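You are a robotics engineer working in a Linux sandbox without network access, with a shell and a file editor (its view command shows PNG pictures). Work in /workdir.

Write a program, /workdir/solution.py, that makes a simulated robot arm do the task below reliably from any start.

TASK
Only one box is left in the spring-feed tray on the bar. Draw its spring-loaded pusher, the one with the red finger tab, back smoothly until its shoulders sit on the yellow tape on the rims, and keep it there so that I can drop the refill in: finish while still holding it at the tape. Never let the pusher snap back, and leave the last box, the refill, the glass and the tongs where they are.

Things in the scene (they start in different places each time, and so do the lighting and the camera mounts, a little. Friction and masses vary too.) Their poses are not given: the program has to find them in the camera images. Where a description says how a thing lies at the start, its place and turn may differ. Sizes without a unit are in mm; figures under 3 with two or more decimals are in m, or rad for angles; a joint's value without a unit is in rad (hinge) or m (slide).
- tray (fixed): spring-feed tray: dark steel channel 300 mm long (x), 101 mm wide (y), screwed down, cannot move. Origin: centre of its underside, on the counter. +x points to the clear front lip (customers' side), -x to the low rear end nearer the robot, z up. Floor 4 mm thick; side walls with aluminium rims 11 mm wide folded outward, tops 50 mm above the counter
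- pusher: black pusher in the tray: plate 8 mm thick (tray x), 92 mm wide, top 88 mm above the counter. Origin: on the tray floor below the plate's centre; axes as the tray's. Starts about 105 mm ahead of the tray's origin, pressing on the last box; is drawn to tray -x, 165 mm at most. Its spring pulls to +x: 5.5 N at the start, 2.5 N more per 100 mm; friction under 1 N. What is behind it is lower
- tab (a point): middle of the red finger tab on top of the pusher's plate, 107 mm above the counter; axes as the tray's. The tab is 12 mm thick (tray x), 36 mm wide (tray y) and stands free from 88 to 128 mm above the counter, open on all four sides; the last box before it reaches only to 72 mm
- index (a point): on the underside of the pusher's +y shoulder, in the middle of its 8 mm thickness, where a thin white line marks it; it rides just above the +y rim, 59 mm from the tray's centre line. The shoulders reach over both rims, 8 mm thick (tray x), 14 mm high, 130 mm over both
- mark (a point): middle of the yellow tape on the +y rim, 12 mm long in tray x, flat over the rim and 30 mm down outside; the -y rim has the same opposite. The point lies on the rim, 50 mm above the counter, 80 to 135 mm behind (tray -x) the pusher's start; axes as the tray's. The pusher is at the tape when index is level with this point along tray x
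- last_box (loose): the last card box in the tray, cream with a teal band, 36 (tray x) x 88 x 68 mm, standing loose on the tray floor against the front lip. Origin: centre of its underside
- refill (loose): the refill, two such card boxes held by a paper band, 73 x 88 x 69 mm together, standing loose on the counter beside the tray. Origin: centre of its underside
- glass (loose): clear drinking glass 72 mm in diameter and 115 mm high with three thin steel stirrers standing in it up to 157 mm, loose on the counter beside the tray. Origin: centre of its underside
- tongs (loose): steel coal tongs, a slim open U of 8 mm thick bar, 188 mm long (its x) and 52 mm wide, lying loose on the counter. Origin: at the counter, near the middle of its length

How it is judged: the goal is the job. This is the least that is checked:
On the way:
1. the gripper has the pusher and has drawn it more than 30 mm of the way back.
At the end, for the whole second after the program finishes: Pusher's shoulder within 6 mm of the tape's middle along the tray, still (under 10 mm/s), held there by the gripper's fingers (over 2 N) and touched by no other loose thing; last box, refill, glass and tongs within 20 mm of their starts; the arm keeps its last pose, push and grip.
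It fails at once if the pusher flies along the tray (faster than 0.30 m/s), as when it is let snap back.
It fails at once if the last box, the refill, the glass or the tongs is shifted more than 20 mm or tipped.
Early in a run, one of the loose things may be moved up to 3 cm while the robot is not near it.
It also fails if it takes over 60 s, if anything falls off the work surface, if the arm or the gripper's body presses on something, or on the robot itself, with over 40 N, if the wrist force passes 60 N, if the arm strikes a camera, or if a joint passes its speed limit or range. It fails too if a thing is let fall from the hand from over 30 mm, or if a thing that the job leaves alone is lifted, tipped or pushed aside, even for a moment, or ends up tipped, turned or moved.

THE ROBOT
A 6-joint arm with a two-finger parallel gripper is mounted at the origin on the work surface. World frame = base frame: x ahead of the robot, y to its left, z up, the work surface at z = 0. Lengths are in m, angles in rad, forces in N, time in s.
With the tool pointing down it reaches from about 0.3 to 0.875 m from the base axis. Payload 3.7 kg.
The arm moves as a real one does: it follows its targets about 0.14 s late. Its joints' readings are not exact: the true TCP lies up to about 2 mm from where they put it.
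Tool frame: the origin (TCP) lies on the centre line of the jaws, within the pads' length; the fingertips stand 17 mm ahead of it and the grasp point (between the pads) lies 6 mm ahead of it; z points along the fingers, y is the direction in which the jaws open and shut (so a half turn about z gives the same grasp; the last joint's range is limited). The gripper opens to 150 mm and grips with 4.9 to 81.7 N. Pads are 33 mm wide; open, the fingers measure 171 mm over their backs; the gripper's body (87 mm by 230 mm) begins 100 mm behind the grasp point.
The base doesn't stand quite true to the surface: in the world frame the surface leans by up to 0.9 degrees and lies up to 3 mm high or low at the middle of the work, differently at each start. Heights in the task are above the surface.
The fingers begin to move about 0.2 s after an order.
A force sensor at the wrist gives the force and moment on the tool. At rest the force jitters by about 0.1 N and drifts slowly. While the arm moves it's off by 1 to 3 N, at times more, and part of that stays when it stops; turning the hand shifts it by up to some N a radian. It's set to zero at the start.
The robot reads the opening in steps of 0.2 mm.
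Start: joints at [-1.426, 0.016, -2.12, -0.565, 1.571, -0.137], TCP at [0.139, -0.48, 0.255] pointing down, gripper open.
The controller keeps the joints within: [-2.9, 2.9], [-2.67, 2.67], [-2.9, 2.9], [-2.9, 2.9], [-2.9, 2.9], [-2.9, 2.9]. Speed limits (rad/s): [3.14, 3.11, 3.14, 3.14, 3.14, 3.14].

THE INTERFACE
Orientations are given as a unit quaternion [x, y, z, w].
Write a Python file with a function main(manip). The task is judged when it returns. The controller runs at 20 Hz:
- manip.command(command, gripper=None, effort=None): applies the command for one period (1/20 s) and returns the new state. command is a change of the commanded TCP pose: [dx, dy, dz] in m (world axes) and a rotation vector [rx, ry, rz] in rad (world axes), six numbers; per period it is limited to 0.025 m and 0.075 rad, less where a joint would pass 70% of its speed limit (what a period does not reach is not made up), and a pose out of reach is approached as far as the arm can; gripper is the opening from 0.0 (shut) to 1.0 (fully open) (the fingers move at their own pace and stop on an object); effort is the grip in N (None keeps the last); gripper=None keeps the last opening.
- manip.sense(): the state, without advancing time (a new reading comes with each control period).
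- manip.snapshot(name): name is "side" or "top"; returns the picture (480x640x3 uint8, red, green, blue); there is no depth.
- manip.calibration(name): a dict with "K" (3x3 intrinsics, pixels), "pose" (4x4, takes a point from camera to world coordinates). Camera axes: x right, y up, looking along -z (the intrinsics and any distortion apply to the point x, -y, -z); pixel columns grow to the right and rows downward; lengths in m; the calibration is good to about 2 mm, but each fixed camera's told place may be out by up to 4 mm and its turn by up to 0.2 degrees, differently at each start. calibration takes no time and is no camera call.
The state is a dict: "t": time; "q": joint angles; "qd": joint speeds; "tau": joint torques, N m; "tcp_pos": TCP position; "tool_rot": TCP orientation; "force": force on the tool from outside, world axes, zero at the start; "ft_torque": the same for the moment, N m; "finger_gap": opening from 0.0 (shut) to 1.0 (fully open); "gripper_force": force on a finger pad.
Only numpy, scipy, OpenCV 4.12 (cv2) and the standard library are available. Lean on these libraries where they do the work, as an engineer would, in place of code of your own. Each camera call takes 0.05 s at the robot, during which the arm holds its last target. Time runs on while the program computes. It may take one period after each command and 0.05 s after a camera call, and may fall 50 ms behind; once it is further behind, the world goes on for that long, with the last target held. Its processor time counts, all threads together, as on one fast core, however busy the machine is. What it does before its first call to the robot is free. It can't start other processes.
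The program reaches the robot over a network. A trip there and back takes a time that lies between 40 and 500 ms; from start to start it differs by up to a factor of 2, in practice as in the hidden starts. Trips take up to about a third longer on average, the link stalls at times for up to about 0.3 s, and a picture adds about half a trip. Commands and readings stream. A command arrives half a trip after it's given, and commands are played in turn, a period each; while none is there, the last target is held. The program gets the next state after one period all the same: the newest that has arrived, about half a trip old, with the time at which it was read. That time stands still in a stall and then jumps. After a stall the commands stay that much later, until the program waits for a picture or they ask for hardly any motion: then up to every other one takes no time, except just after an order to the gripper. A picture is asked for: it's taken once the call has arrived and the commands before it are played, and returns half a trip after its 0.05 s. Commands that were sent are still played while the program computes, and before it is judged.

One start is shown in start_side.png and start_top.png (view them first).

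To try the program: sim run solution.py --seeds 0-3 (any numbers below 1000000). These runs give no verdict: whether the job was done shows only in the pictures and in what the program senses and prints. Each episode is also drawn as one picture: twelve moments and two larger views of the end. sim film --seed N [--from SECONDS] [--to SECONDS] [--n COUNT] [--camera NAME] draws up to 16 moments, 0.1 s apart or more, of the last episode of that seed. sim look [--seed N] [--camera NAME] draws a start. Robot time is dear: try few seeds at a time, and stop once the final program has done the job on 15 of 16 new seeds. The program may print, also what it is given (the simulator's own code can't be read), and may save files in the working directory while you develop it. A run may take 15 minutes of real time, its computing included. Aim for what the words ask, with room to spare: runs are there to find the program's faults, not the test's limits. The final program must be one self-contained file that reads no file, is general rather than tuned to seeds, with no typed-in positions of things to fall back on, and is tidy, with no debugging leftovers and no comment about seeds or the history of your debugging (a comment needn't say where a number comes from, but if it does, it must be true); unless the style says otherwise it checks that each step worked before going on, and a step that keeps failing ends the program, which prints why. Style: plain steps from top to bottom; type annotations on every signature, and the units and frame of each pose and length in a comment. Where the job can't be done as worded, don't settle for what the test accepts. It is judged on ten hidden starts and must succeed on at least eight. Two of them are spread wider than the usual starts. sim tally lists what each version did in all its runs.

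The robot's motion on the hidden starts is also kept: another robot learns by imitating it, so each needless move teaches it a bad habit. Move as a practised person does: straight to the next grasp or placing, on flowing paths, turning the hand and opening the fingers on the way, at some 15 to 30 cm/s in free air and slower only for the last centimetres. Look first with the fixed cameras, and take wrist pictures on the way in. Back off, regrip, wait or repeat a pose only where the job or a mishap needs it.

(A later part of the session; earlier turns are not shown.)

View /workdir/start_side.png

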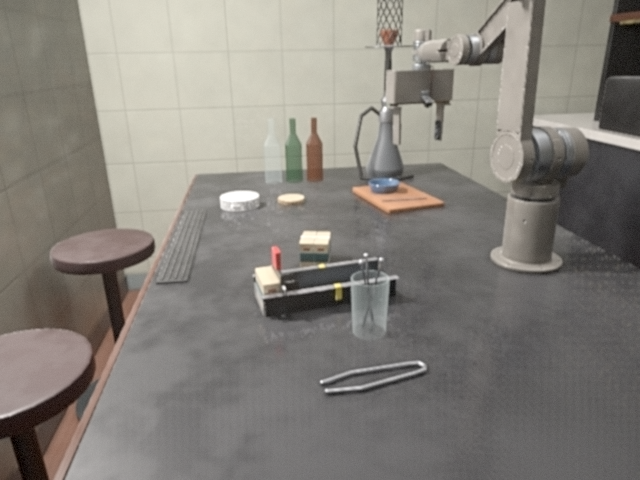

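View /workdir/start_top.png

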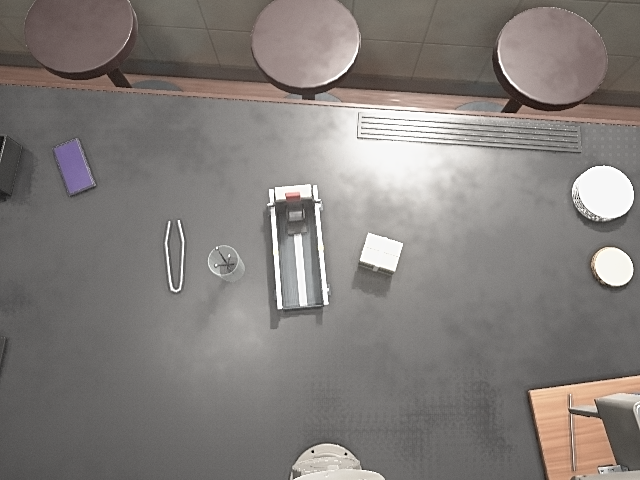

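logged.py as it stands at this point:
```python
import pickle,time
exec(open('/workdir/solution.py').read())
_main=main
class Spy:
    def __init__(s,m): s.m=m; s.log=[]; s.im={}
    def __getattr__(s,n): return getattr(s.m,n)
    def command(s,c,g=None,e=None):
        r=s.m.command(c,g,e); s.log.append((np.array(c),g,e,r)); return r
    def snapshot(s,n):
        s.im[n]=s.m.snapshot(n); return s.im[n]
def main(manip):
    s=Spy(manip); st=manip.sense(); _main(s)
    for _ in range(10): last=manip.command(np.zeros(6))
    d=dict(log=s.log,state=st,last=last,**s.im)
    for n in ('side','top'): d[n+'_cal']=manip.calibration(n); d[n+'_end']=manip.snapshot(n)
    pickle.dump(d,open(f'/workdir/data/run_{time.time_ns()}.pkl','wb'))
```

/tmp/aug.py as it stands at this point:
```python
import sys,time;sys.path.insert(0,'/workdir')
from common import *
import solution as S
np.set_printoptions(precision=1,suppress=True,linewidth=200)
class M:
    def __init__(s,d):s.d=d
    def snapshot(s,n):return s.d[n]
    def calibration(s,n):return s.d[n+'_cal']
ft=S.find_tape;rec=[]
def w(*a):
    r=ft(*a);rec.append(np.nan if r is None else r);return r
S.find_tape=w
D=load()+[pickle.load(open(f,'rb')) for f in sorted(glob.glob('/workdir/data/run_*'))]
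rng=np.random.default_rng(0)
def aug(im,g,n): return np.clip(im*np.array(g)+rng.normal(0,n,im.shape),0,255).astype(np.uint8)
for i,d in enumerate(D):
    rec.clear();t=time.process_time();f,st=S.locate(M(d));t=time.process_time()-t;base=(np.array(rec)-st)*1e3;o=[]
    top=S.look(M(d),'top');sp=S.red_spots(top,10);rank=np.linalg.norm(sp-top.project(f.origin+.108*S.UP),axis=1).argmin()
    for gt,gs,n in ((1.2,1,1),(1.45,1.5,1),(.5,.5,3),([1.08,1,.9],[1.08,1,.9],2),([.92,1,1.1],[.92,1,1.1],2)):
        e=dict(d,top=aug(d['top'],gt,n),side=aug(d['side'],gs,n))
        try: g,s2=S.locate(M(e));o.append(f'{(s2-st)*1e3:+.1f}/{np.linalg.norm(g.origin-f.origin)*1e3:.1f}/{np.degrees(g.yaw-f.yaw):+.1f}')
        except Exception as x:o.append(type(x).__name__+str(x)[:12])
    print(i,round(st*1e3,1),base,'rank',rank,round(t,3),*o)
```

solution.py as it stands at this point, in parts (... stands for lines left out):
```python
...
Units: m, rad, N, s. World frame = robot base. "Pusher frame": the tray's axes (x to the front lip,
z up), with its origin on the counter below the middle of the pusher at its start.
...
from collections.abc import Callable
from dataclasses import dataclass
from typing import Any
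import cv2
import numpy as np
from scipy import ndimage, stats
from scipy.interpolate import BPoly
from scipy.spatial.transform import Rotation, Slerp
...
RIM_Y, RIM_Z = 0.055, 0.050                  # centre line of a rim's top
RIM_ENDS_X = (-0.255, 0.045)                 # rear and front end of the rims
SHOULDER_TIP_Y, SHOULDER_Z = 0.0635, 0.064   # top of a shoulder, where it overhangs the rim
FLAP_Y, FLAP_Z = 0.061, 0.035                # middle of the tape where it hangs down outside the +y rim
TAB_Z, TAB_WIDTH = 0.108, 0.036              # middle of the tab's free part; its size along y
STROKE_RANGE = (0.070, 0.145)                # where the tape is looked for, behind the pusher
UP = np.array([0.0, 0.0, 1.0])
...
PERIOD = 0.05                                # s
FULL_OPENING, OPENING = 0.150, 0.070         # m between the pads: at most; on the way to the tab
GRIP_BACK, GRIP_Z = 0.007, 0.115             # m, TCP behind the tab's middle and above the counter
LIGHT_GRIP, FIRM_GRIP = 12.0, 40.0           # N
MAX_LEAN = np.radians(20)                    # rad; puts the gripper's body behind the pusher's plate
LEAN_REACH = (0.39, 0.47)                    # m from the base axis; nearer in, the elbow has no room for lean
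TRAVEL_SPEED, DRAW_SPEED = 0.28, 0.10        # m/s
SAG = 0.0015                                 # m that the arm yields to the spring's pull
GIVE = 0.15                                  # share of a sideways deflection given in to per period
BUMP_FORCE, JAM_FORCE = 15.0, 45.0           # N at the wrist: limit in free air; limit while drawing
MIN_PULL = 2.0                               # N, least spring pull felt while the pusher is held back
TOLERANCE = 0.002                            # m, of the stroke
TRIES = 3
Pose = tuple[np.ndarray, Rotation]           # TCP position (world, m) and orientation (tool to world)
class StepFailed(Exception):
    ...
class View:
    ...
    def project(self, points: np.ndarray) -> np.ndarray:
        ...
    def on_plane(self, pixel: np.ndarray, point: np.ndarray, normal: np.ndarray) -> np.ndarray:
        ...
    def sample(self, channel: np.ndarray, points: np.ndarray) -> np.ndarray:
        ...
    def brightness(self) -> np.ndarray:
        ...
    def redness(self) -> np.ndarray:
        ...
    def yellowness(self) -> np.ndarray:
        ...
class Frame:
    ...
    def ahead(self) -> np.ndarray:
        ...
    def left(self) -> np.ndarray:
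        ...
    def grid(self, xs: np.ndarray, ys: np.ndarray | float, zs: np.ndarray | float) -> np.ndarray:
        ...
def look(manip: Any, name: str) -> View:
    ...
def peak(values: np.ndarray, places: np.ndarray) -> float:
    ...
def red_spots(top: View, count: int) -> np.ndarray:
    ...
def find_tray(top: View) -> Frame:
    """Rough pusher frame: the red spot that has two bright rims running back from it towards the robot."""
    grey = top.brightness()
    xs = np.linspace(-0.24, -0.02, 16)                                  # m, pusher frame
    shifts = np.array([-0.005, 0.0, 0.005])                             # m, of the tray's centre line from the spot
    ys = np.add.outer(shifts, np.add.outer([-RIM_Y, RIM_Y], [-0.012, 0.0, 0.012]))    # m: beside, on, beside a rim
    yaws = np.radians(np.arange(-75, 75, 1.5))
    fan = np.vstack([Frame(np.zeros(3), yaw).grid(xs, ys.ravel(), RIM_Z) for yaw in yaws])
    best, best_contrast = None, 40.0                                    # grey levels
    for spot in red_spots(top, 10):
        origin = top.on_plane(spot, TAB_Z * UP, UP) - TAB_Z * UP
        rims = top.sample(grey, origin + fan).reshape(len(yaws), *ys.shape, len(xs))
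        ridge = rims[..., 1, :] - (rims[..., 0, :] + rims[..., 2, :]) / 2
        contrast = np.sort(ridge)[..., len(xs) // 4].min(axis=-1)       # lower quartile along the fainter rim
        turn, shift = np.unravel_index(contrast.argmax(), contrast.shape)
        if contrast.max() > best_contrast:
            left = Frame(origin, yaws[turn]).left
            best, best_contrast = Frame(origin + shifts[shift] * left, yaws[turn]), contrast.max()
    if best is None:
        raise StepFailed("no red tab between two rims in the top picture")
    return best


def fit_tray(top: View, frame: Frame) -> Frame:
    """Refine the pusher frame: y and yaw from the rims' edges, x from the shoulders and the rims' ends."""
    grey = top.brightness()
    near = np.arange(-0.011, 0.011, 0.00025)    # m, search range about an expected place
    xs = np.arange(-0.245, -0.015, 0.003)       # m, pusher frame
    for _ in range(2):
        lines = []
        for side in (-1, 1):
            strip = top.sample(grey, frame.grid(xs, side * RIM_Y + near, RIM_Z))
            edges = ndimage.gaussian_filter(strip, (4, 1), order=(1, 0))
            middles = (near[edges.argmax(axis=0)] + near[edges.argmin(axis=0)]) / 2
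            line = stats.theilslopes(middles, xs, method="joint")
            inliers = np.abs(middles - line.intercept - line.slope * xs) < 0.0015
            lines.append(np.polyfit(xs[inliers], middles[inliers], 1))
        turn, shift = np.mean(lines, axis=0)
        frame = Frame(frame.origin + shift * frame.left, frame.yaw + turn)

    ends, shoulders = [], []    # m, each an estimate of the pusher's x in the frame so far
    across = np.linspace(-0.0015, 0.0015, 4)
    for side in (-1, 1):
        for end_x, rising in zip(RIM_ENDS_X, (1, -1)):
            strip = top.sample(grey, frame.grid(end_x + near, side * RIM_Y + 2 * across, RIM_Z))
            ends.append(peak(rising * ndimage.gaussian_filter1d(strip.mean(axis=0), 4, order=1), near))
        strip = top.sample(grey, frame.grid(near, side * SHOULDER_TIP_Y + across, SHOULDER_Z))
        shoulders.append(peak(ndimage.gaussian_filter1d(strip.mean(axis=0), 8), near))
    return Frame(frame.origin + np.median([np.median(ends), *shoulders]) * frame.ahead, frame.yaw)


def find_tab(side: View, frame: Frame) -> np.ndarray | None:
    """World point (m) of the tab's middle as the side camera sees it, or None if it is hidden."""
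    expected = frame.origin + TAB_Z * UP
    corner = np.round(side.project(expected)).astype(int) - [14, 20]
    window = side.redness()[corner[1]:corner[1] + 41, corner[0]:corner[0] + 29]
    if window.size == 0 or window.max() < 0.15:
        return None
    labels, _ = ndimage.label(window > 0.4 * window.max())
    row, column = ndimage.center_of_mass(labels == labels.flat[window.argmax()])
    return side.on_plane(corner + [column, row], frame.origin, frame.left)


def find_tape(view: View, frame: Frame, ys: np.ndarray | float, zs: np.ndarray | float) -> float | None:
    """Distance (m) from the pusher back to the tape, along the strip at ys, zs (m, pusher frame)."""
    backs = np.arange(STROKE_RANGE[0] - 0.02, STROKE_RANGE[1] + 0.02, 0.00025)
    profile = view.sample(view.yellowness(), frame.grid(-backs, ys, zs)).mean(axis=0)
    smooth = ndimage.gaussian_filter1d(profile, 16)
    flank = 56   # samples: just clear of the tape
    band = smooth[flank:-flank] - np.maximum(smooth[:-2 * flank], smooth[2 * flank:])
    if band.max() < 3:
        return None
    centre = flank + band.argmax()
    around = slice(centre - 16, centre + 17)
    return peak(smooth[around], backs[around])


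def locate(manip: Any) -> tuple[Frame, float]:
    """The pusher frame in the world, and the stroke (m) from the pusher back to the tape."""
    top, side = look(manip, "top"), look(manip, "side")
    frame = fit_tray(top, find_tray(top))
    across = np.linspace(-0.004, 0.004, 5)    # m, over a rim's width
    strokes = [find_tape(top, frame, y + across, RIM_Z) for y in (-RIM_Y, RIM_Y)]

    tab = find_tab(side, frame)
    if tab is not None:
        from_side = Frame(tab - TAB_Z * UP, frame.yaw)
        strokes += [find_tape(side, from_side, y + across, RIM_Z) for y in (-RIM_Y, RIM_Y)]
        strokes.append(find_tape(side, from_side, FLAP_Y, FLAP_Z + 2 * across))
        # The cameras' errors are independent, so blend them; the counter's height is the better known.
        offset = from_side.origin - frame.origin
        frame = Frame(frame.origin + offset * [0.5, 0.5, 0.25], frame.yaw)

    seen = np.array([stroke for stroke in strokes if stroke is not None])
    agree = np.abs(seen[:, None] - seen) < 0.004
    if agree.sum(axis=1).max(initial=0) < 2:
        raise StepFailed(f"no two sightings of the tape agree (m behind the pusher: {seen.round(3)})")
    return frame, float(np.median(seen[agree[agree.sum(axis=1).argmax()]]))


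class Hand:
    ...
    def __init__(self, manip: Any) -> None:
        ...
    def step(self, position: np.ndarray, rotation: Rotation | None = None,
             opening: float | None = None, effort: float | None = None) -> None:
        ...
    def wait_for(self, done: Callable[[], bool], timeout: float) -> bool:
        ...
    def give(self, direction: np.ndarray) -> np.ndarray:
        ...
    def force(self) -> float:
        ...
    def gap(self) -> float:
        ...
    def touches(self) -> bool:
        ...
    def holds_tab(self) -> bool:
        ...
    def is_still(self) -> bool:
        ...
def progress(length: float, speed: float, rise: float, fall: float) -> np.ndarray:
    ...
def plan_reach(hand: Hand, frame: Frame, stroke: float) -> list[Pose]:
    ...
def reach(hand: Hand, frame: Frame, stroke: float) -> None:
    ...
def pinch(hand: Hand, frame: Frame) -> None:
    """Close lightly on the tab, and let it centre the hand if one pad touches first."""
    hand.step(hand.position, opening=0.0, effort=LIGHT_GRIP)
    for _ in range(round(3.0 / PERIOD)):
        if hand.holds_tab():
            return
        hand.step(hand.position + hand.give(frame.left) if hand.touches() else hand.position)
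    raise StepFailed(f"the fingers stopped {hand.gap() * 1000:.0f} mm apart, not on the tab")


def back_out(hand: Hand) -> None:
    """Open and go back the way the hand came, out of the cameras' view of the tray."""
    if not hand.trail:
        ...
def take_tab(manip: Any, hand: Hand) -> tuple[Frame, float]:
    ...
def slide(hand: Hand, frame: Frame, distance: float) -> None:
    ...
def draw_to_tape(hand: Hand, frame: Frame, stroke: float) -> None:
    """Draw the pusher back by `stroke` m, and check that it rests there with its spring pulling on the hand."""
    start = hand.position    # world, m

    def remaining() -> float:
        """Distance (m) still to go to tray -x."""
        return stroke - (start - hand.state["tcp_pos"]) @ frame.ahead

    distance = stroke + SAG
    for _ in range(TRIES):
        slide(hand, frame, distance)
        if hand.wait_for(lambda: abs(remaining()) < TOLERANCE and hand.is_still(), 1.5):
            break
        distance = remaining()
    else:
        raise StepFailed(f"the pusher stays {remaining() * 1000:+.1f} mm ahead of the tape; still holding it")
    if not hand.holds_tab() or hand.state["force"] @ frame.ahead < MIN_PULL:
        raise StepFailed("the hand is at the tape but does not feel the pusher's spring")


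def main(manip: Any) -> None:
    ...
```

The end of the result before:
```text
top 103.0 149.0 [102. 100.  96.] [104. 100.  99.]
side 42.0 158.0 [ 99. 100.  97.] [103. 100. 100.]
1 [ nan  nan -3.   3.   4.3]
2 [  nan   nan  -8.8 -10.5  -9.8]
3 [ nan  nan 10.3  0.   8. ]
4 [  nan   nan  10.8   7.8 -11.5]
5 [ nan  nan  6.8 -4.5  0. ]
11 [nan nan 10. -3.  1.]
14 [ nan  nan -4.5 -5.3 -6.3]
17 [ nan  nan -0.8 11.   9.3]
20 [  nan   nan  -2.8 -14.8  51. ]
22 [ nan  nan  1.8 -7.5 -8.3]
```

```bash
cd /tmp; cat > dbg.py <<'E'
exec(open('aug.py').read().split('for i,d in enumerate(D)')[0])
T=[]
for i in (2,4,17,22):
    d=D[i];f,st=S.locate(M(d));row=[]
    for g in (1,1.5):
        e=dict(d,side=aug(d['side'],g,1));v=S.look(M(e),'side');u=v.project(f.origin-st*f.ahead+.05*S.UP)
        print(i,g,(S.find_tab(v,f)-f.origin)*1e3)
        c=lambda im:cv2.resize(cv2.getRectSubPix(im,(120,70),(int(u[0])-15,int(u[1])-8)),None,fx=4,fy=4,interpolation=0)
        row+=[c(e['side'][...,::-1].copy()),cv2.cvtColor(c(np.clip(v.yellowness()*2+60,0,255).astype(np.uint8)),8)]
    T.append(np.hstack(row))
cv2.imwrite('a.png',np.vstack(T))
E
python3 dbg.py
```

View /tmp/a.png

```text
2 1 [ -0.1   0.  104.3]
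2 1.5 [ -0.8   0.3 101.2]
4 1 [  1.    0.1 107.7]
4 1.5 [  1.    0.1 107.8]
17 1 [  1.9  -0.2 110.6]
17 1.5 [  2.6  -0.3 106. ]
22 1 [  1.8   0.2 106.8]
22 1.5 [  2.9   0.4 104. ]
```

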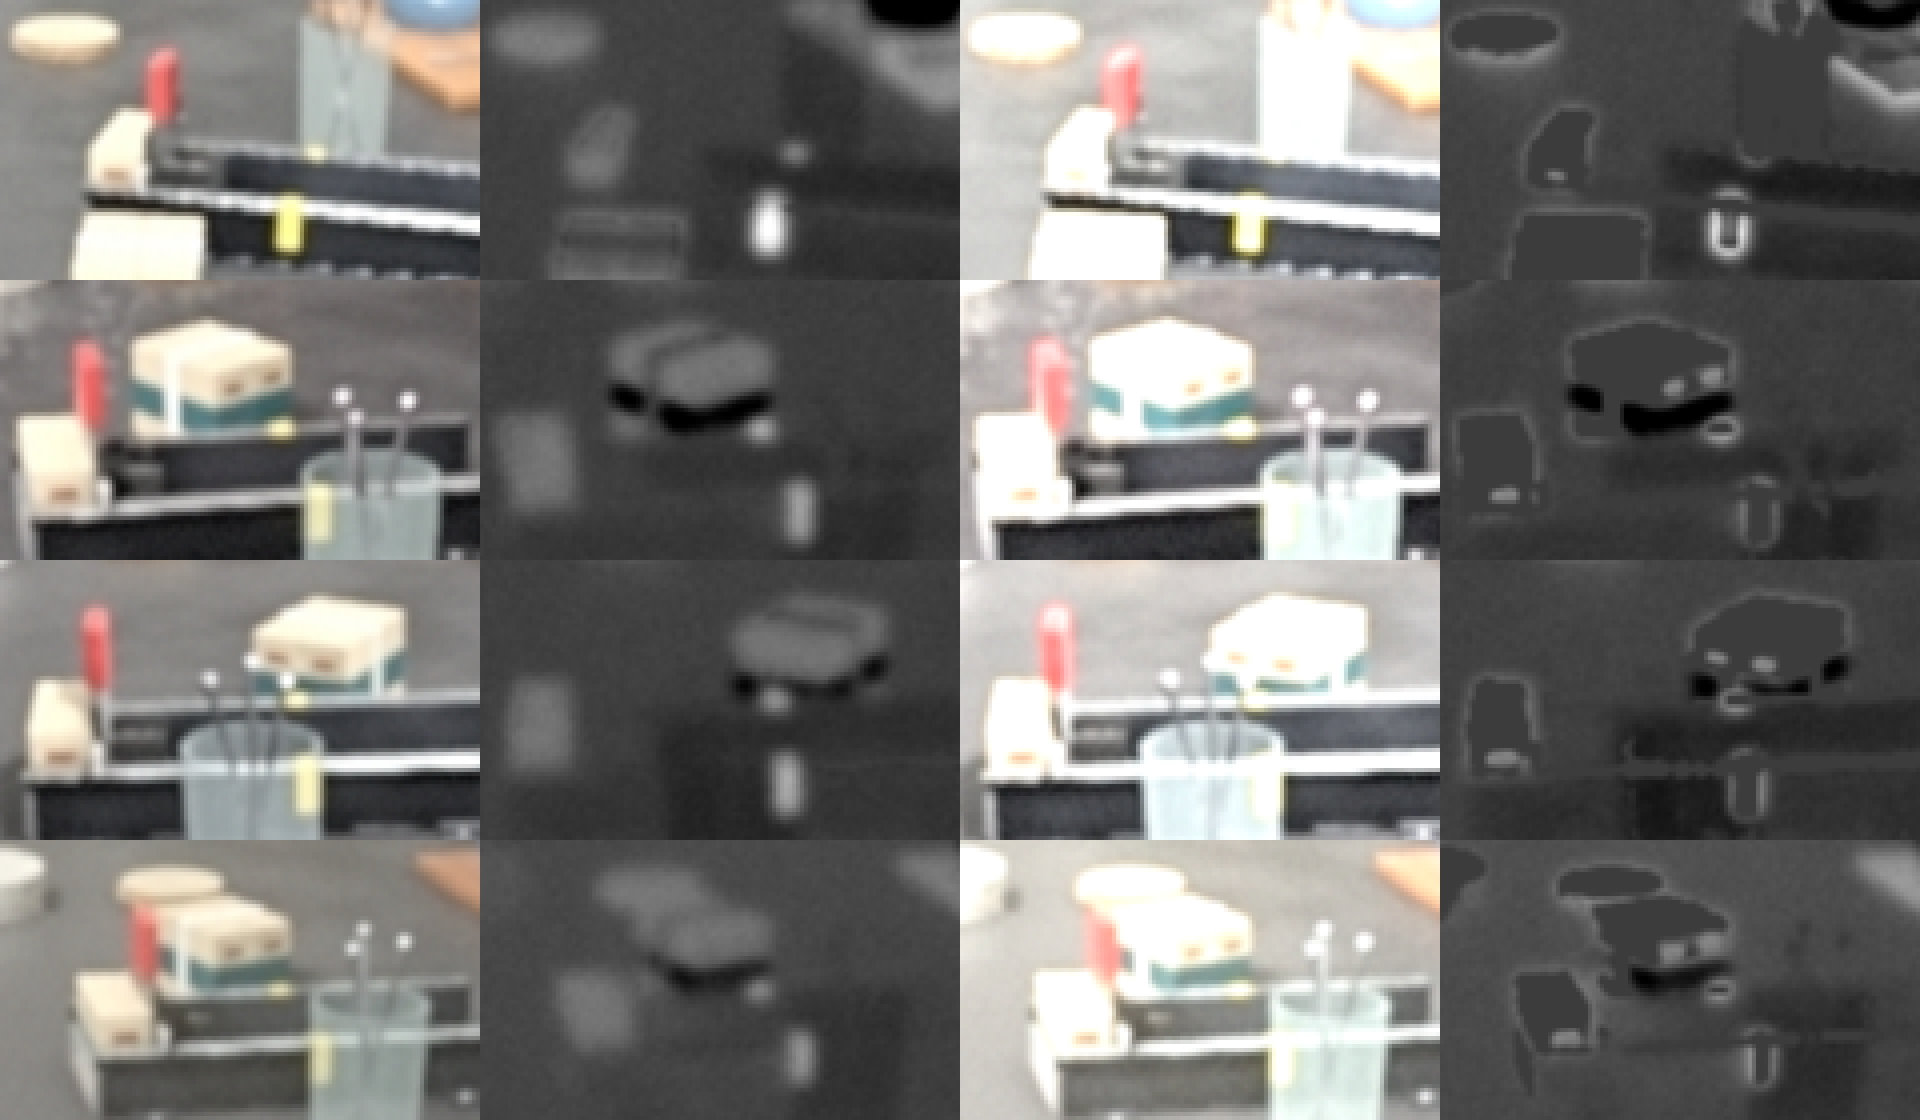

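```bash
cd /workdir; python3 - <<'E'
s=open('solution.py').read()
s=s.replace('''        if hand.holds_tab():
            return
        hand.step(hand.position + hand.give(frame.left) if hand.touches() else hand.position)
    raise StepFailed(f"the fingers stopped {hand.gap() * 1000:.0f} mm apart, not on the tab")
''','''        if hand.holds_tab():
            break
        hand.step(hand.position + hand.give(frame.left) if hand.touches() else hand.position)
    else:
        raise StepFailed(f"the fingers stopped {hand.gap() * 1000:.0f} mm apart, not on the tab")
    miss = np.abs(np.array([frame.ahead, UP]) @ (hand.state["tcp_pos"] - hand.position)).max()    # m
    if miss > 0.005:
        raise StepFailed(f"the hand stopped {miss * 1000:.0f} mm off its place on the tab")
''')
s=s.replace('''    xs = np.linspace(-0.24, -0.02, 16)                                  # m, pusher frame
    shifts = np.array([-0.005, 0.0, 0.005])                             # m, of the tray's centre line from the spot
    ys = np.add.outer(shifts, np.add.outer([-RIM_Y, RIM_Y], [-0.012, 0.0, 0.012]))    # m: beside, on, beside a rim
''','''    xs = np.linspace(-0.24, -0.02, 16)                                  # m, pusher frame
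    shifts = np.array([-0.005, 0.0, 0.005])                             # m, of the tray's centre line from the spot
    across = np.add.outer([-RIM_Y, RIM_Y], [-0.012, 0.0, 0.012])        # m, tray y: beside, on and beside each rim
    ys = np.add.outer(shifts, across)
''')
s=s.replace('''    across = np.linspace(-0.0015, 0.0015, 4)
''','''    across = np.linspace(-0.0015, 0.0015, 4)    # m, tray y
''')
s=s.replace('''    distance = stroke + SAG
''','''    distance = stroke + SAG    # m, to tray -x
''')
s=s.replace('''    backs = np.arange(STROKE_RANGE[0] - 0.02, STROKE_RANGE[1] + 0.02, 0.00025)
''','''    backs = np.arange(STROKE_RANGE[0] - 0.02, STROKE_RANGE[1] + 0.02, 0.00025)    # m behind the pusher
''')
s=s.replace('''    if band.max() < 3:
''','''    if band.max() < 3:    # grey levels
''')
s=s.replace('''    expected = frame.origin + TAB_Z * UP
    corner = np.round(side.project(expected)).astype(int) - [14, 20]
''','''    corner = np.round(side.project(frame.origin + TAB_Z * UP)).astype(int) - [14, 20]    # pixels
''')
s=s.replace('''        offset = from_side.origin - frame.origin
''','''        offset = from_side.origin - frame.origin    # world, m
''')
s=s.replace('''    agree = np.abs(seen[:, None] - seen) < 0.004
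''','''    agree = np.abs(seen[:, None] - seen) < 0.004    # m
''')
open('solution.py','w').write(s)
E
cat solution.py; cat > miss.py <<'E'
exec(open('/workdir/solution.py').read())
_locate=locate; calls=[]
def locate(manip):
    f,st=_locate(manip); calls.append(1)
    return (Frame(f.origin+0.045*UP,f.yaw) if len(calls)==1 else f),st
E
sim run miss.py --seeds 31
```

```text
"""Draw the spring-feed tray's pusher back to the yellow tape and hold it there.

The hand pinches the red tab by its two narrow sides and leans back towards the robot, which leaves
the gap for the refill open from above. The stroke is measured from pusher to tape within each
picture, so the cameras' mounting errors cancel.

Units: m, rad, N, s. World frame = robot base. "Pusher frame": the tray's axes (x to the front lip,
z up), with its origin on the counter below the middle of the pusher at its start.
"""
from collections.abc import Callable
from dataclasses import dataclass
from typing import Any

import cv2
import numpy as np
from scipy import ndimage, stats
from scipy.interpolate import BPoly
from scipy.spatial.transform import Rotation, Slerp

# The tray (m, pusher frame).
RIM_Y, RIM_Z = 0.055, 0.050                  # centre line of a rim's top
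RIM_ENDS_X = (-0.255, 0.045)                 # rear and front end of the rims
SHOULDER_TIP_Y, SHOULDER_Z = 0.0635, 0.064   # top of a shoulder, where it overhangs the rim
FLAP_Y, FLAP_Z = 0.061, 0.035                # middle of the tape where it hangs down outside the +y rim
TAB_Z, TAB_WIDTH = 0.108, 0.036              # middle of the tab's free part; its size along y
STROKE_RANGE = (0.070, 0.145)                # where the tape is looked for, behind the pusher
UP = np.array([0.0, 0.0, 1.0])

# The hand and its motion.
PERIOD = 0.05                                # s
FULL_OPENING, OPENING = 0.150, 0.070         # m between the pads: at most; on the way to the tab
GRIP_BACK, GRIP_Z = 0.007, 0.115             # m, TCP behind the tab's middle and above the counter
LIGHT_GRIP, FIRM_GRIP = 12.0, 40.0           # N
MAX_LEAN = np.radians(20)                    # rad; puts the gripper's body behind the pusher's plate
LEAN_REACH = (0.39, 0.47)                    # m from the base axis; nearer in, the elbow has no room for lean
TRAVEL_SPEED, DRAW_SPEED = 0.28, 0.10        # m/s
SAG = 0.0015                                 # m that the arm yields to the spring's pull
GIVE = 0.15                                  # share of a sideways deflection given in to per period
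BUMP_FORCE, JAM_FORCE = 15.0, 45.0           # N at the wrist: limit in free air; limit while drawing
MIN_PULL = 2.0                               # N, least spring pull felt while the pusher is held back
TOLERANCE = 0.002                            # m, of the stroke
TRIES = 3

Pose = tuple[np.ndarray, Rotation]           # TCP position (world, m) and orientation (tool to world)


class StepFailed(Exception):
    """A step did not work; the message says why."""


@dataclass
class View:
    """One picture from a fixed camera, with its calibration."""
    rgb: np.ndarray    # float32, rows x columns x 3
    K: np.ndarray      # intrinsics, pixels
    pose: np.ndarray   # camera to world, m

    def project(self, points: np.ndarray) -> np.ndarray:
        """Pixels (column, row) of world points (m)."""
        rays = ((points - self.pose[:3, 3]) @ self.pose[:3, :3] * [1, -1, -1]) @ self.K.T
        return rays[..., :2] / rays[..., 2:]

    def on_plane(self, pixel: np.ndarray, point: np.ndarray, normal: np.ndarray) -> np.ndarray:
        """World point (m) at which a pixel's ray meets the plane through a world point (m)."""
        eye = self.pose[:3, 3]
        ray = self.pose[:3, :3] @ (np.linalg.solve(self.K, [*pixel, 1.0]) * [1, -1, -1])
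        return eye + ray * ((point - eye) @ normal) / (ray @ normal)

    def sample(self, channel: np.ndarray, points: np.ndarray) -> np.ndarray:
        """Values of a one-channel image at a 2-D grid of world points (m)."""
        return cv2.remap(channel, self.project(points).astype(np.float32), None, cv2.INTER_LINEAR)

    def brightness(self) -> np.ndarray:
        return cv2.cvtColor(self.rgb, cv2.COLOR_RGB2GRAY)

    def redness(self) -> np.ndarray:
        """Share of pure red in each pixel; low for orange, brown and cream."""
        r, g, b = cv2.split(self.rgb)
        return (r - np.maximum(g, b) - np.abs(g - b)) / (r + 20)

    def yellowness(self) -> np.ndarray:
        """Grey levels of pure yellow in each pixel."""
        r, g, b = cv2.split(self.rgb)
        return np.minimum(r, g) - b


@dataclass
class Frame:
    """The pusher frame as one camera sees it."""
    origin: np.ndarray   # world, m
    yaw: float           # tray x from world x, rad

    @property
    def ahead(self) -> np.ndarray:
        return np.array([np.cos(self.yaw), np.sin(self.yaw), 0.0])

    @property
    def left(self) -> np.ndarray:
        return np.array([-np.sin(self.yaw), np.cos(self.yaw), 0.0])

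    def grid(self, xs: np.ndarray, ys: np.ndarray | float, zs: np.ndarray | float) -> np.ndarray:
        """World points (m): a column for each x, a row for each (y, z), all m in this frame."""
        rows = np.outer(ys, self.left) + np.outer(zs, UP)
        return self.origin + rows[:, None] + np.outer(xs, self.ahead)


def look(manip: Any, name: str) -> View:
    calibration = manip.calibration(name)
    return View(manip.snapshot(name).astype(np.float32), np.array(calibration["K"]), np.array(calibration["pose"]))


def peak(values: np.ndarray, places: np.ndarray) -> float:
    """Place (m) of a smooth profile's maximum."""
    return float(places[np.argmax(values)])


def red_spots(top: View, count: int) -> np.ndarray:
    """Pixels (column, row) of the tab-sized spots that are most clearly redder than their surroundings."""
    redness = np.maximum(top.redness(), 0)
    spots = cv2.GaussianBlur(redness, (0, 0), 3) - cv2.GaussianBlur(redness, (0, 0), 7)
    rows, columns = np.nonzero((spots == cv2.dilate(spots, np.ones((15, 15)))) & (spots > 0))
    return np.column_stack([columns, rows])[np.argsort(-spots[rows, columns])[:count]]


def find_tray(top: View) -> Frame:
    """Rough pusher frame: the red spot that has two bright rims running back from it towards the robot."""
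    grey = top.brightness()
    xs = np.linspace(-0.24, -0.02, 16)                                  # m, pusher frame
    shifts = np.array([-0.005, 0.0, 0.005])                             # m, of the tray's centre line from the spot
    across = np.add.outer([-RIM_Y, RIM_Y], [-0.012, 0.0, 0.012])        # m, tray y: beside, on and beside each rim
    ys = np.add.outer(shifts, across)
    yaws = np.radians(np.arange(-75, 75, 1.5))
    fan = np.vstack([Frame(np.zeros(3), yaw).grid(xs, ys.ravel(), RIM_Z) for yaw in yaws])
    best, best_contrast = None, 40.0                                    # grey levels
    for spot in red_spots(top, 10):
        origin = top.on_plane(spot, TAB_Z * UP, UP) - TAB_Z * UP
        rims = top.sample(grey, origin + fan).reshape(len(yaws), *ys.shape, len(xs))
        ridge = rims[..., 1, :] - (rims[..., 0, :] + rims[..., 2, :]) / 2
        contrast = np.sort(ridge)[..., len(xs) // 4].min(axis=-1)       # lower quartile along the fainter rim
        turn, shift = np.unravel_index(contrast.argmax(), contrast.shape)
        if contrast.max() > best_contrast:
            left = Frame(origin, yaws[turn]).left
            best, best_contrast = Frame(origin + shifts[shift] * left, yaws[turn]), contrast.max()
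    if best is None:
        raise StepFailed("no red tab between two rims in the top picture")
    return best


def fit_tray(top: View, frame: Frame) -> Frame:
    """Refine the pusher frame: y and yaw from the rims' edges, x from the shoulders and the rims' ends."""
    grey = top.brightness()
    near = np.arange(-0.011, 0.011, 0.00025)    # m, search range about an expected place
    xs = np.arange(-0.245, -0.015, 0.003)       # m, pusher frame
    for _ in range(2):
        lines = []
        for side in (-1, 1):
            strip = top.sample(grey, frame.grid(xs, side * RIM_Y + near, RIM_Z))
            edges = ndimage.gaussian_filter(strip, (4, 1), order=(1, 0))
            middles = (near[edges.argmax(axis=0)] + near[edges.argmin(axis=0)]) / 2
            line = stats.theilslopes(middles, xs, method="joint")
            inliers = np.abs(middles - line.intercept - line.slope * xs) < 0.0015
            lines.append(np.polyfit(xs[inliers], middles[inliers], 1))
        turn, shift = np.mean(lines, axis=0)
        frame = Frame(frame.origin + shift * frame.left, frame.yaw + turn)

    ends, shoulders = [], []    # m, each an estimate of the pusher's x in the frame so far
    across = np.linspace(-0.0015, 0.0015, 4)    # m, tray y
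    for side in (-1, 1):
        for end_x, rising in zip(RIM_ENDS_X, (1, -1)):
            strip = top.sample(grey, frame.grid(end_x + near, side * RIM_Y + 2 * across, RIM_Z))
            ends.append(peak(rising * ndimage.gaussian_filter1d(strip.mean(axis=0), 4, order=1), near))
        strip = top.sample(grey, frame.grid(near, side * SHOULDER_TIP_Y + across, SHOULDER_Z))
        shoulders.append(peak(ndimage.gaussian_filter1d(strip.mean(axis=0), 8), near))
    return Frame(frame.origin + np.median([np.median(ends), *shoulders]) * frame.ahead, frame.yaw)


def find_tab(side: View, frame: Frame) -> np.ndarray | None:
    """World point (m) of the tab's middle as the side camera sees it, or None if it is hidden."""
    corner = np.round(side.project(frame.origin + TAB_Z * UP)).astype(int) - [14, 20]    # pixels
    window = side.redness()[corner[1]:corner[1] + 41, corner[0]:corner[0] + 29]
    if window.size == 0 or window.max() < 0.15:
        return None
    labels, _ = ndimage.label(window > 0.4 * window.max())
    row, column = ndimage.center_of_mass(labels == labels.flat[window.argmax()])
    return side.on_plane(corner + [column, row], frame.origin, frame.left)


def find_tape(view: View, frame: Frame, ys: np.ndarray | float, zs: np.ndarray | float) -> float | None:
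    """Distance (m) from the pusher back to the tape, along the strip at ys, zs (m, pusher frame)."""
    backs = np.arange(STROKE_RANGE[0] - 0.02, STROKE_RANGE[1] + 0.02, 0.00025)    # m behind the pusher
    profile = view.sample(view.yellowness(), frame.grid(-backs, ys, zs)).mean(axis=0)
    smooth = ndimage.gaussian_filter1d(profile, 16)
    flank = 56   # samples: just clear of the tape
    band = smooth[flank:-flank] - np.maximum(smooth[:-2 * flank], smooth[2 * flank:])
    if band.max() < 3:    # grey levels
        return None
    centre = flank + band.argmax()
    around = slice(centre - 16, centre + 17)
    return peak(smooth[around], backs[around])


def locate(manip: Any) -> tuple[Frame, float]:
    """The pusher frame in the world, and the stroke (m) from the pusher back to the tape."""
    top, side = look(manip, "top"), look(manip, "side")
    frame = fit_tray(top, find_tray(top))
    across = np.linspace(-0.004, 0.004, 5)    # m, over a rim's width
    strokes = [find_tape(top, frame, y + across, RIM_Z) for y in (-RIM_Y, RIM_Y)]

    tab = find_tab(side, frame)
    if tab is not None:
        from_side = Frame(tab - TAB_Z * UP, frame.yaw)
        strokes += [find_tape(side, from_side, y + across, RIM_Z) for y in (-RIM_Y, RIM_Y)]
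        strokes.append(find_tape(side, from_side, FLAP_Y, FLAP_Z + 2 * across))
        # The cameras' errors are independent, so blend them; the counter's height is the better known.
        offset = from_side.origin - frame.origin    # world, m
        frame = Frame(frame.origin + offset * [0.5, 0.5, 0.25], frame.yaw)

    seen = np.array([stroke for stroke in strokes if stroke is not None])
    agree = np.abs(seen[:, None] - seen) < 0.004    # m
    if agree.sum(axis=1).max(initial=0) < 2:
        raise StepFailed(f"no two sightings of the tape agree (m behind the pusher: {seen.round(3)})")
    return frame, float(np.median(seen[agree[agree.sum(axis=1).argmax()]]))


class Hand:
    """Streams absolute TCP targets to the robot and keeps the newest state."""

    def __init__(self, manip: Any) -> None:
        self.manip = manip
        self.state = manip.sense()
        self.position = np.array(self.state["tcp_pos"])             # target, world, m
        self.rotation = Rotation.from_quat(self.state["tool_rot"])  # target, tool to world
        self.trail: list[Pose] = []                                 # the way in, for backing out

    def step(self, position: np.ndarray, rotation: Rotation | None = None,
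             opening: float | None = None, effort: float | None = None) -> None:
        """Command one period: TCP position (world, m), orientation (world), pad opening (m) and grip (N)."""
        rotation = self.rotation if rotation is None else rotation
        change = np.r_[position - self.position, (rotation * self.rotation.inv()).as_rotvec()]
        self.state = self.manip.command(change, None if opening is None else opening / FULL_OPENING, effort)
        self.position, self.rotation = position, rotation

    def wait_for(self, done: Callable[[], bool], timeout: float) -> bool:
        """Hold the target until `done` is true, for at most `timeout` s."""
        for _ in range(round(timeout / PERIOD)):
            if done():
                return True
            self.step(self.position)
        return done()

    def give(self, direction: np.ndarray) -> np.ndarray:
        """Target change (world, m) that gives in to the arm's deflection along a world direction."""
        return GIVE * ((self.state["tcp_pos"] - self.position) @ direction) * direction

    def force(self) -> float:
        """Size of the wrist force (N)."""
        return float(np.linalg.norm(self.state["force"]))

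    def gap(self) -> float:
        """Distance (m) between the pads."""
        return self.state["finger_gap"] * FULL_OPENING

    def touches(self) -> bool:
        return self.state["gripper_force"] > LIGHT_GRIP / 2

    def holds_tab(self) -> bool:
        return self.touches() and abs(self.gap() - TAB_WIDTH) < 0.003

    def is_still(self) -> bool:
        return np.abs(self.state["qd"]).max() < 0.015    # rad/s


def progress(length: float, speed: float, rise: float, fall: float) -> np.ndarray:
    """Share of a `length` m move done after each period, at up to `speed` m/s with ramps of `rise` and `fall` s."""
    duration = max(length / speed + (rise + fall) / 2, rise + fall)
    times = np.arange(PERIOD / 2, duration, PERIOD)
    ramp = np.minimum(np.minimum(times / rise, (duration - times) / fall), 1.0)
    covered = np.cumsum(1 - np.cos(np.pi * ramp))
    return covered / covered[-1]


def plan_reach(hand: Hand, frame: Frame, stroke: float) -> list[Pose]:
    """One TCP pose a period: level, above the glass, then curving down along the fingers onto the tab."""
    goal = frame.origin - GRIP_BACK * frame.ahead + GRIP_Z * UP          # world, m
    final_reach = np.linalg.norm((goal - stroke * frame.ahead)[:2])      # m from the base axis, at the tape
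    lean = np.interp(final_reach, LEAN_REACH, (0.0, MAX_LEAN))
    fingers = np.sin(lean) * frame.ahead - np.cos(lean) * UP
    grasp = Rotation.from_matrix(np.column_stack([np.cross(fingers, frame.left), -frame.left, fingers]))

    above = goal - 0.15 * fingers                                        # world, m
    controls = np.array([hand.position, (hand.position + above) / 2, above, above, goal - 0.05 * fingers, goal])
    curve = BPoly(controls[:, None], [0, 1])
    knots = np.linspace(0, 1, 300)
    lengths = np.r_[0, np.cumsum(np.linalg.norm(np.diff(curve(knots), axis=0), axis=1))]    # m along the curve
    distances = lengths[-1] * progress(lengths[-1], TRAVEL_SPEED, 0.5, 1.0)                 # m along the curve
    turn = Slerp([0, 1], Rotation.concatenate([hand.rotation, grasp]))
    turned = np.sin(np.pi / 2 * np.minimum(distances / (lengths[-1] - 0.05), 1.0))
    return list(zip(curve(np.interp(distances, lengths, knots)), turn(turned)))


def reach(hand: Hand, frame: Frame, stroke: float) -> None:
    """Bring the fingers down on both sides of the tab, turning the hand and setting the opening on the way."""
    for pose in plan_reach(hand, frame, stroke):
        hand.step(*pose, opening=OPENING)
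        hand.trail.append(pose)
        if hand.force() > BUMP_FORCE:
            raise StepFailed(f"the hand met {hand.force():.0f} N on the way to the tab")


def pinch(hand: Hand, frame: Frame) -> None:
    """Close lightly on the tab, and let it centre the hand if one pad touches first."""
    hand.step(hand.position, opening=0.0, effort=LIGHT_GRIP)
    for _ in range(round(3.0 / PERIOD)):
        if hand.holds_tab():
            break
        hand.step(hand.position + hand.give(frame.left) if hand.touches() else hand.position)
    else:
        raise StepFailed(f"the fingers stopped {hand.gap() * 1000:.0f} mm apart, not on the tab")
    miss = np.abs(np.array([frame.ahead, UP]) @ (hand.state["tcp_pos"] - hand.position)).max()    # m
    if miss > 0.005:
        raise StepFailed(f"the hand stopped {miss * 1000:.0f} mm off its place on the tab")


def back_out(hand: Hand) -> None:
    """Open and go back the way the hand came, out of the cameras' view of the tray."""
    if not hand.trail:
        return
    hand.step(hand.position, opening=OPENING)
    hand.wait_for(lambda: hand.gap() > OPENING - 0.005, 2.0)
    while hand.trail:
        hand.step(*hand.trail.pop())


def take_tab(manip: Any, hand: Hand) -> tuple[Frame, float]:
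    """Look, reach and pinch. Returns the pusher frame (world) and the stroke (m)."""
    for attempt in range(1, TRIES + 1):
        try:
            frame, stroke = locate(manip)
            reach(hand, frame, stroke)
            pinch(hand, frame)
            return frame, stroke
        except StepFailed as reason:
            print(f"Try {attempt}: {reason}")
            back_out(hand)
    raise StepFailed(f"could not take hold of the tab in {TRIES} tries")


def slide(hand: Hand, frame: Frame, distance: float) -> None:
    """Move the gripped pusher `distance` m to tray -x, letting the tray guide the hand sideways and in height."""
    for share in np.diff(progress(abs(distance), DRAW_SPEED, 0.5, 0.5), prepend=0.0):
        give = hand.give(frame.left) + hand.give(UP)
        hand.step(hand.position - share * distance * frame.ahead + give, effort=FIRM_GRIP)
        if not hand.holds_tab():
            raise StepFailed("the tab is no longer between the pads")
        if hand.force() > JAM_FORCE:
            raise StepFailed(f"the pusher jams ({hand.force():.0f} N); still holding it")


def draw_to_tape(hand: Hand, frame: Frame, stroke: float) -> None:
    """Draw the pusher back by `stroke` m, and check that it rests there with its spring pulling on the hand."""
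    start = hand.position    # world, m

    def remaining() -> float:
        """Distance (m) still to go to tray -x."""
        return stroke - (start - hand.state["tcp_pos"]) @ frame.ahead

    distance = stroke + SAG    # m, to tray -x
    for _ in range(TRIES):
        slide(hand, frame, distance)
        if hand.wait_for(lambda: abs(remaining()) < TOLERANCE and hand.is_still(), 1.5):
            break
        distance = remaining()
    else:
        raise StepFailed(f"the pusher stays {remaining() * 1000:+.1f} mm ahead of the tape; still holding it")
    if not hand.holds_tab() or hand.state["force"] @ frame.ahead < MIN_PULL:
        raise StepFailed("the hand is at the tape but does not feel the pusher's spring")


def main(manip: Any) -> None:
    hand = Hand(manip)
    try:
        frame, stroke = take_tab(manip, hand)
        draw_to_tape(hand, frame, stroke)
    except StepFailed as reason:
        print(f"Stopped: {reason}")
        return
    print(f"Holding the pusher at the tape, {stroke * 1000:.0f} mm back.")
seed 31: ran (19.02 s)
  peaks (forces smoothed over 0.04 s; joint_speed as a share of its limit): {'wrist_N': 11.86, 'joint_speed': 0.23}
  printed:
    Try 1: the fingers stopped 0 mm apart, not on the tab
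    Holding the pusher at the tape, 97 mm back.
seed 31 drawn, picture: /workdir/pics/film_31_31.png
1 run
```

```bash
cd /workdir; python3 - <<'E'
s=open('solution.py').read()
s=s.replace('''The hand pinches the red tab by its two narrow sides and leans back towards the robot, which leaves
the gap for the refill open from above. The stroke is measured from pusher to tape within each
picture, so the cameras' mounting errors cancel.''','''The hand pinches the red tab by its two narrow sides and, as far as the elbow has room, leans back
towards the robot, which leaves the gap for the refill open from above. The stroke is measured from
pusher to tape within each picture, so the cameras' mounting errors largely cancel.''')
open('solution.py','w').write(s)
E
md5sum solution.py; sim run logged.py --seeds 100-105 | grep -v drawn;  sim run logged.py --seeds 106-111 | grep -v drawn; cd /tmp; python3 ev.py 12
```

View /tmp/a.png

```text
762662472d3b140b89e26d87f9dc85dc  solution.py
seed 100: ran (8.88 s)
  peaks (forces smoothed over 0.04 s; joint_speed as a share of its limit): {'wrist_N': 22.67, 'joint_speed': 0.25}
  printed:
    Holding the pusher at the tape, 81 mm back.
seed 101: ran (9.72 s)
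  peaks (forces smoothed over 0.04 s; joint_speed as a share of its limit): {'wrist_N': 15.43, 'joint_speed': 0.24}
  printed:
    Holding the pusher at the tape, 117 mm back.
seed 102: ran (9.23 s)
  peaks (forces smoothed over 0.04 s; joint_speed as a share of its limit): {'wrist_N': 15.47, 'joint_speed': 0.26}
  printed:
    Holding the pusher at the tape, 97 mm back.
seed 103: ran (9.29 s)
  peaks (forces smoothed over 0.04 s; joint_speed as a share of its limit): {'wrist_N': 18.13, 'joint_speed': 0.22}
  printed:
    Holding the pusher at the tape, 88 mm back.
seed 104: ran (9.68 s)
  peaks (forces smoothed over 0.04 s; joint_speed as a share of its limit): {'wrist_N': 14.65, 'joint_speed': 0.27}
  printed:
    Holding the pusher at the tape, 113 mm back.
seed 105: ran (9.36 s)
  peaks (forces smoothed over 0.04 s; joint_speed as a share of its limit): {'wrist_N': 18.92, 'joint_speed': 0.22}
  printed:
    Holding the pusher at the tape, 114 mm back.
6 run
seed 106: ran (8.68 s)
  peaks (forces smoothed over 0.04 s; joint_speed as a share of its limit): {'wrist_N': 12.08, 'joint_speed': 0.26}
  printed:
    Holding the pusher at the tape, 82 mm back.
seed 107: ran (8.95 s)
  peaks (forces smoothed over 0.04 s; joint_speed as a share of its limit): {'wrist_N': 25.61, 'joint_speed': 0.26}
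  printed:
    Holding the pusher at the tape, 108 mm back.
seed 108: ran (9.87 s)
  peaks (forces smoothed over 0.04 s; joint_speed as a share of its limit): {'wrist_N': 13.62, 'joint_speed': 0.22}
  printed:
    Holding the pusher at the tape, 122 mm back.
seed 109: ran (8.97 s)
  peaks (forces smoothed over 0.04 s; joint_speed as a share of its limit): {'wrist_N': 22.21, 'joint_speed': 0.3}
  printed:
    Holding the pusher at the tape, 102 mm back.
seed 110: ran (9.1 s)
  peaks (forces smoothed over 0.04 s; joint_speed as a share of its limit): {'wrist_N': 19.08, 'joint_speed': 0.26}
  printed:
    Holding the pusher at the tape, 122 mm back.
seed 111: ran (8.34 s)
  peaks (forces smoothed over 0.04 s; joint_speed as a share of its limit): {'wrist_N': 25.16, 'joint_speed': 0.28}
  printed:
    Holding the pusher at the tape, 93 mm back.
6 run
0 stroke 97.3 err 0.0 periods 69 15 30 8 Fmax [10.9 13.6  6.9] Fend [ 8.6  6.1 -6.2] yz [ -3.7 115.8] vmax 0.1 grip 40 q3 -2.58
1 stroke 87.8 err -0.3 periods 64 15 28 9 Fmax [ 8.7 23.5  9.8] Fend [ 8.7 -0.6 -7.2] yz [ -3.8 115.2] vmax 0.1 grip 40 q3 -2.35
2 stroke 117.3 err -0.9 periods 68 15 34 9 Fmax [ 9.1  8.4 11.5] Fend [  8.9  -2.3 -11.5] yz [  1.5 114.5] vmax 0.1 grip 40 q3 -2.55
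3 stroke 81.3 err 0.1 periods 65 14 27 8 Fmax [ 8.6 25.5  7. ] Fend [ 8.   3.3 -5.3] yz [  5.7 116.9] vmax 0.1 grip 40 q3 -2.47
4 stroke 113.5 err 0.1 periods 77 12 33 7 Fmax [13.9 10.4  8.9] Fend [ 8.8  7.3 -4.5] yz [ -5.  116.6] vmax 0.1 grip 40 q3 -2.51
5 stroke 113.3 err -0.3 periods 69 15 33 9 Fmax [10.4  6.1  9.5] Fend [ 8.5  5.9 -9.5] yz [ -1.3 117.3] vmax 0.1 grip 40 q3 -2.65
6 stroke 82.3 err -0.4 periods 66 15 27 9 Fmax [11.2 17.5  6.5] Fend [ 8.2 -5.7 -6.5] yz [  2.8 115. ] vmax 0.1 grip 40 q3 -2.52
7 stroke 101.8 err -0.4 periods 71 12 31 7 Fmax [ 8.9 25.  12.4] Fend [  8.9   1.  -11.7] yz [  5.7 115.2] vmax 0.1 grip 39 q3 -2.69
8 stroke 108.3 err -0.6 periods 69 14 32 8 Fmax [14.4 25.  12.1] Fend [  9.2  -2.2 -11.7] yz [  5.8 117.2] vmax 0.1 grip 40 q3 -2.67
9 stroke 122.0 err -0.6 periods 71 15 35 9 Fmax [9.7 9.5 9.7] Fend [ 9.6 -0.5 -9.7] yz [  1.9 114.7] vmax 0.1 grip 40 q3 -2.47
10 stroke 92.8 err 0.2 periods 61 12 29 8 Fmax [15.5 24.5 13.6] Fend [ 8.1 -3.8 -5.3] yz [  5.  116.1] vmax 0.1 grip 40 q3 -2.64
11 stroke 122.0 err -1.2 periods 63 14 35 9 Fmax [ 9.6 12.3 16.2] Fend [  9.6  -2.4 -15.8] yz [  1.1 114.9] vmax 0.1 grip 40 q3 -2.66
```

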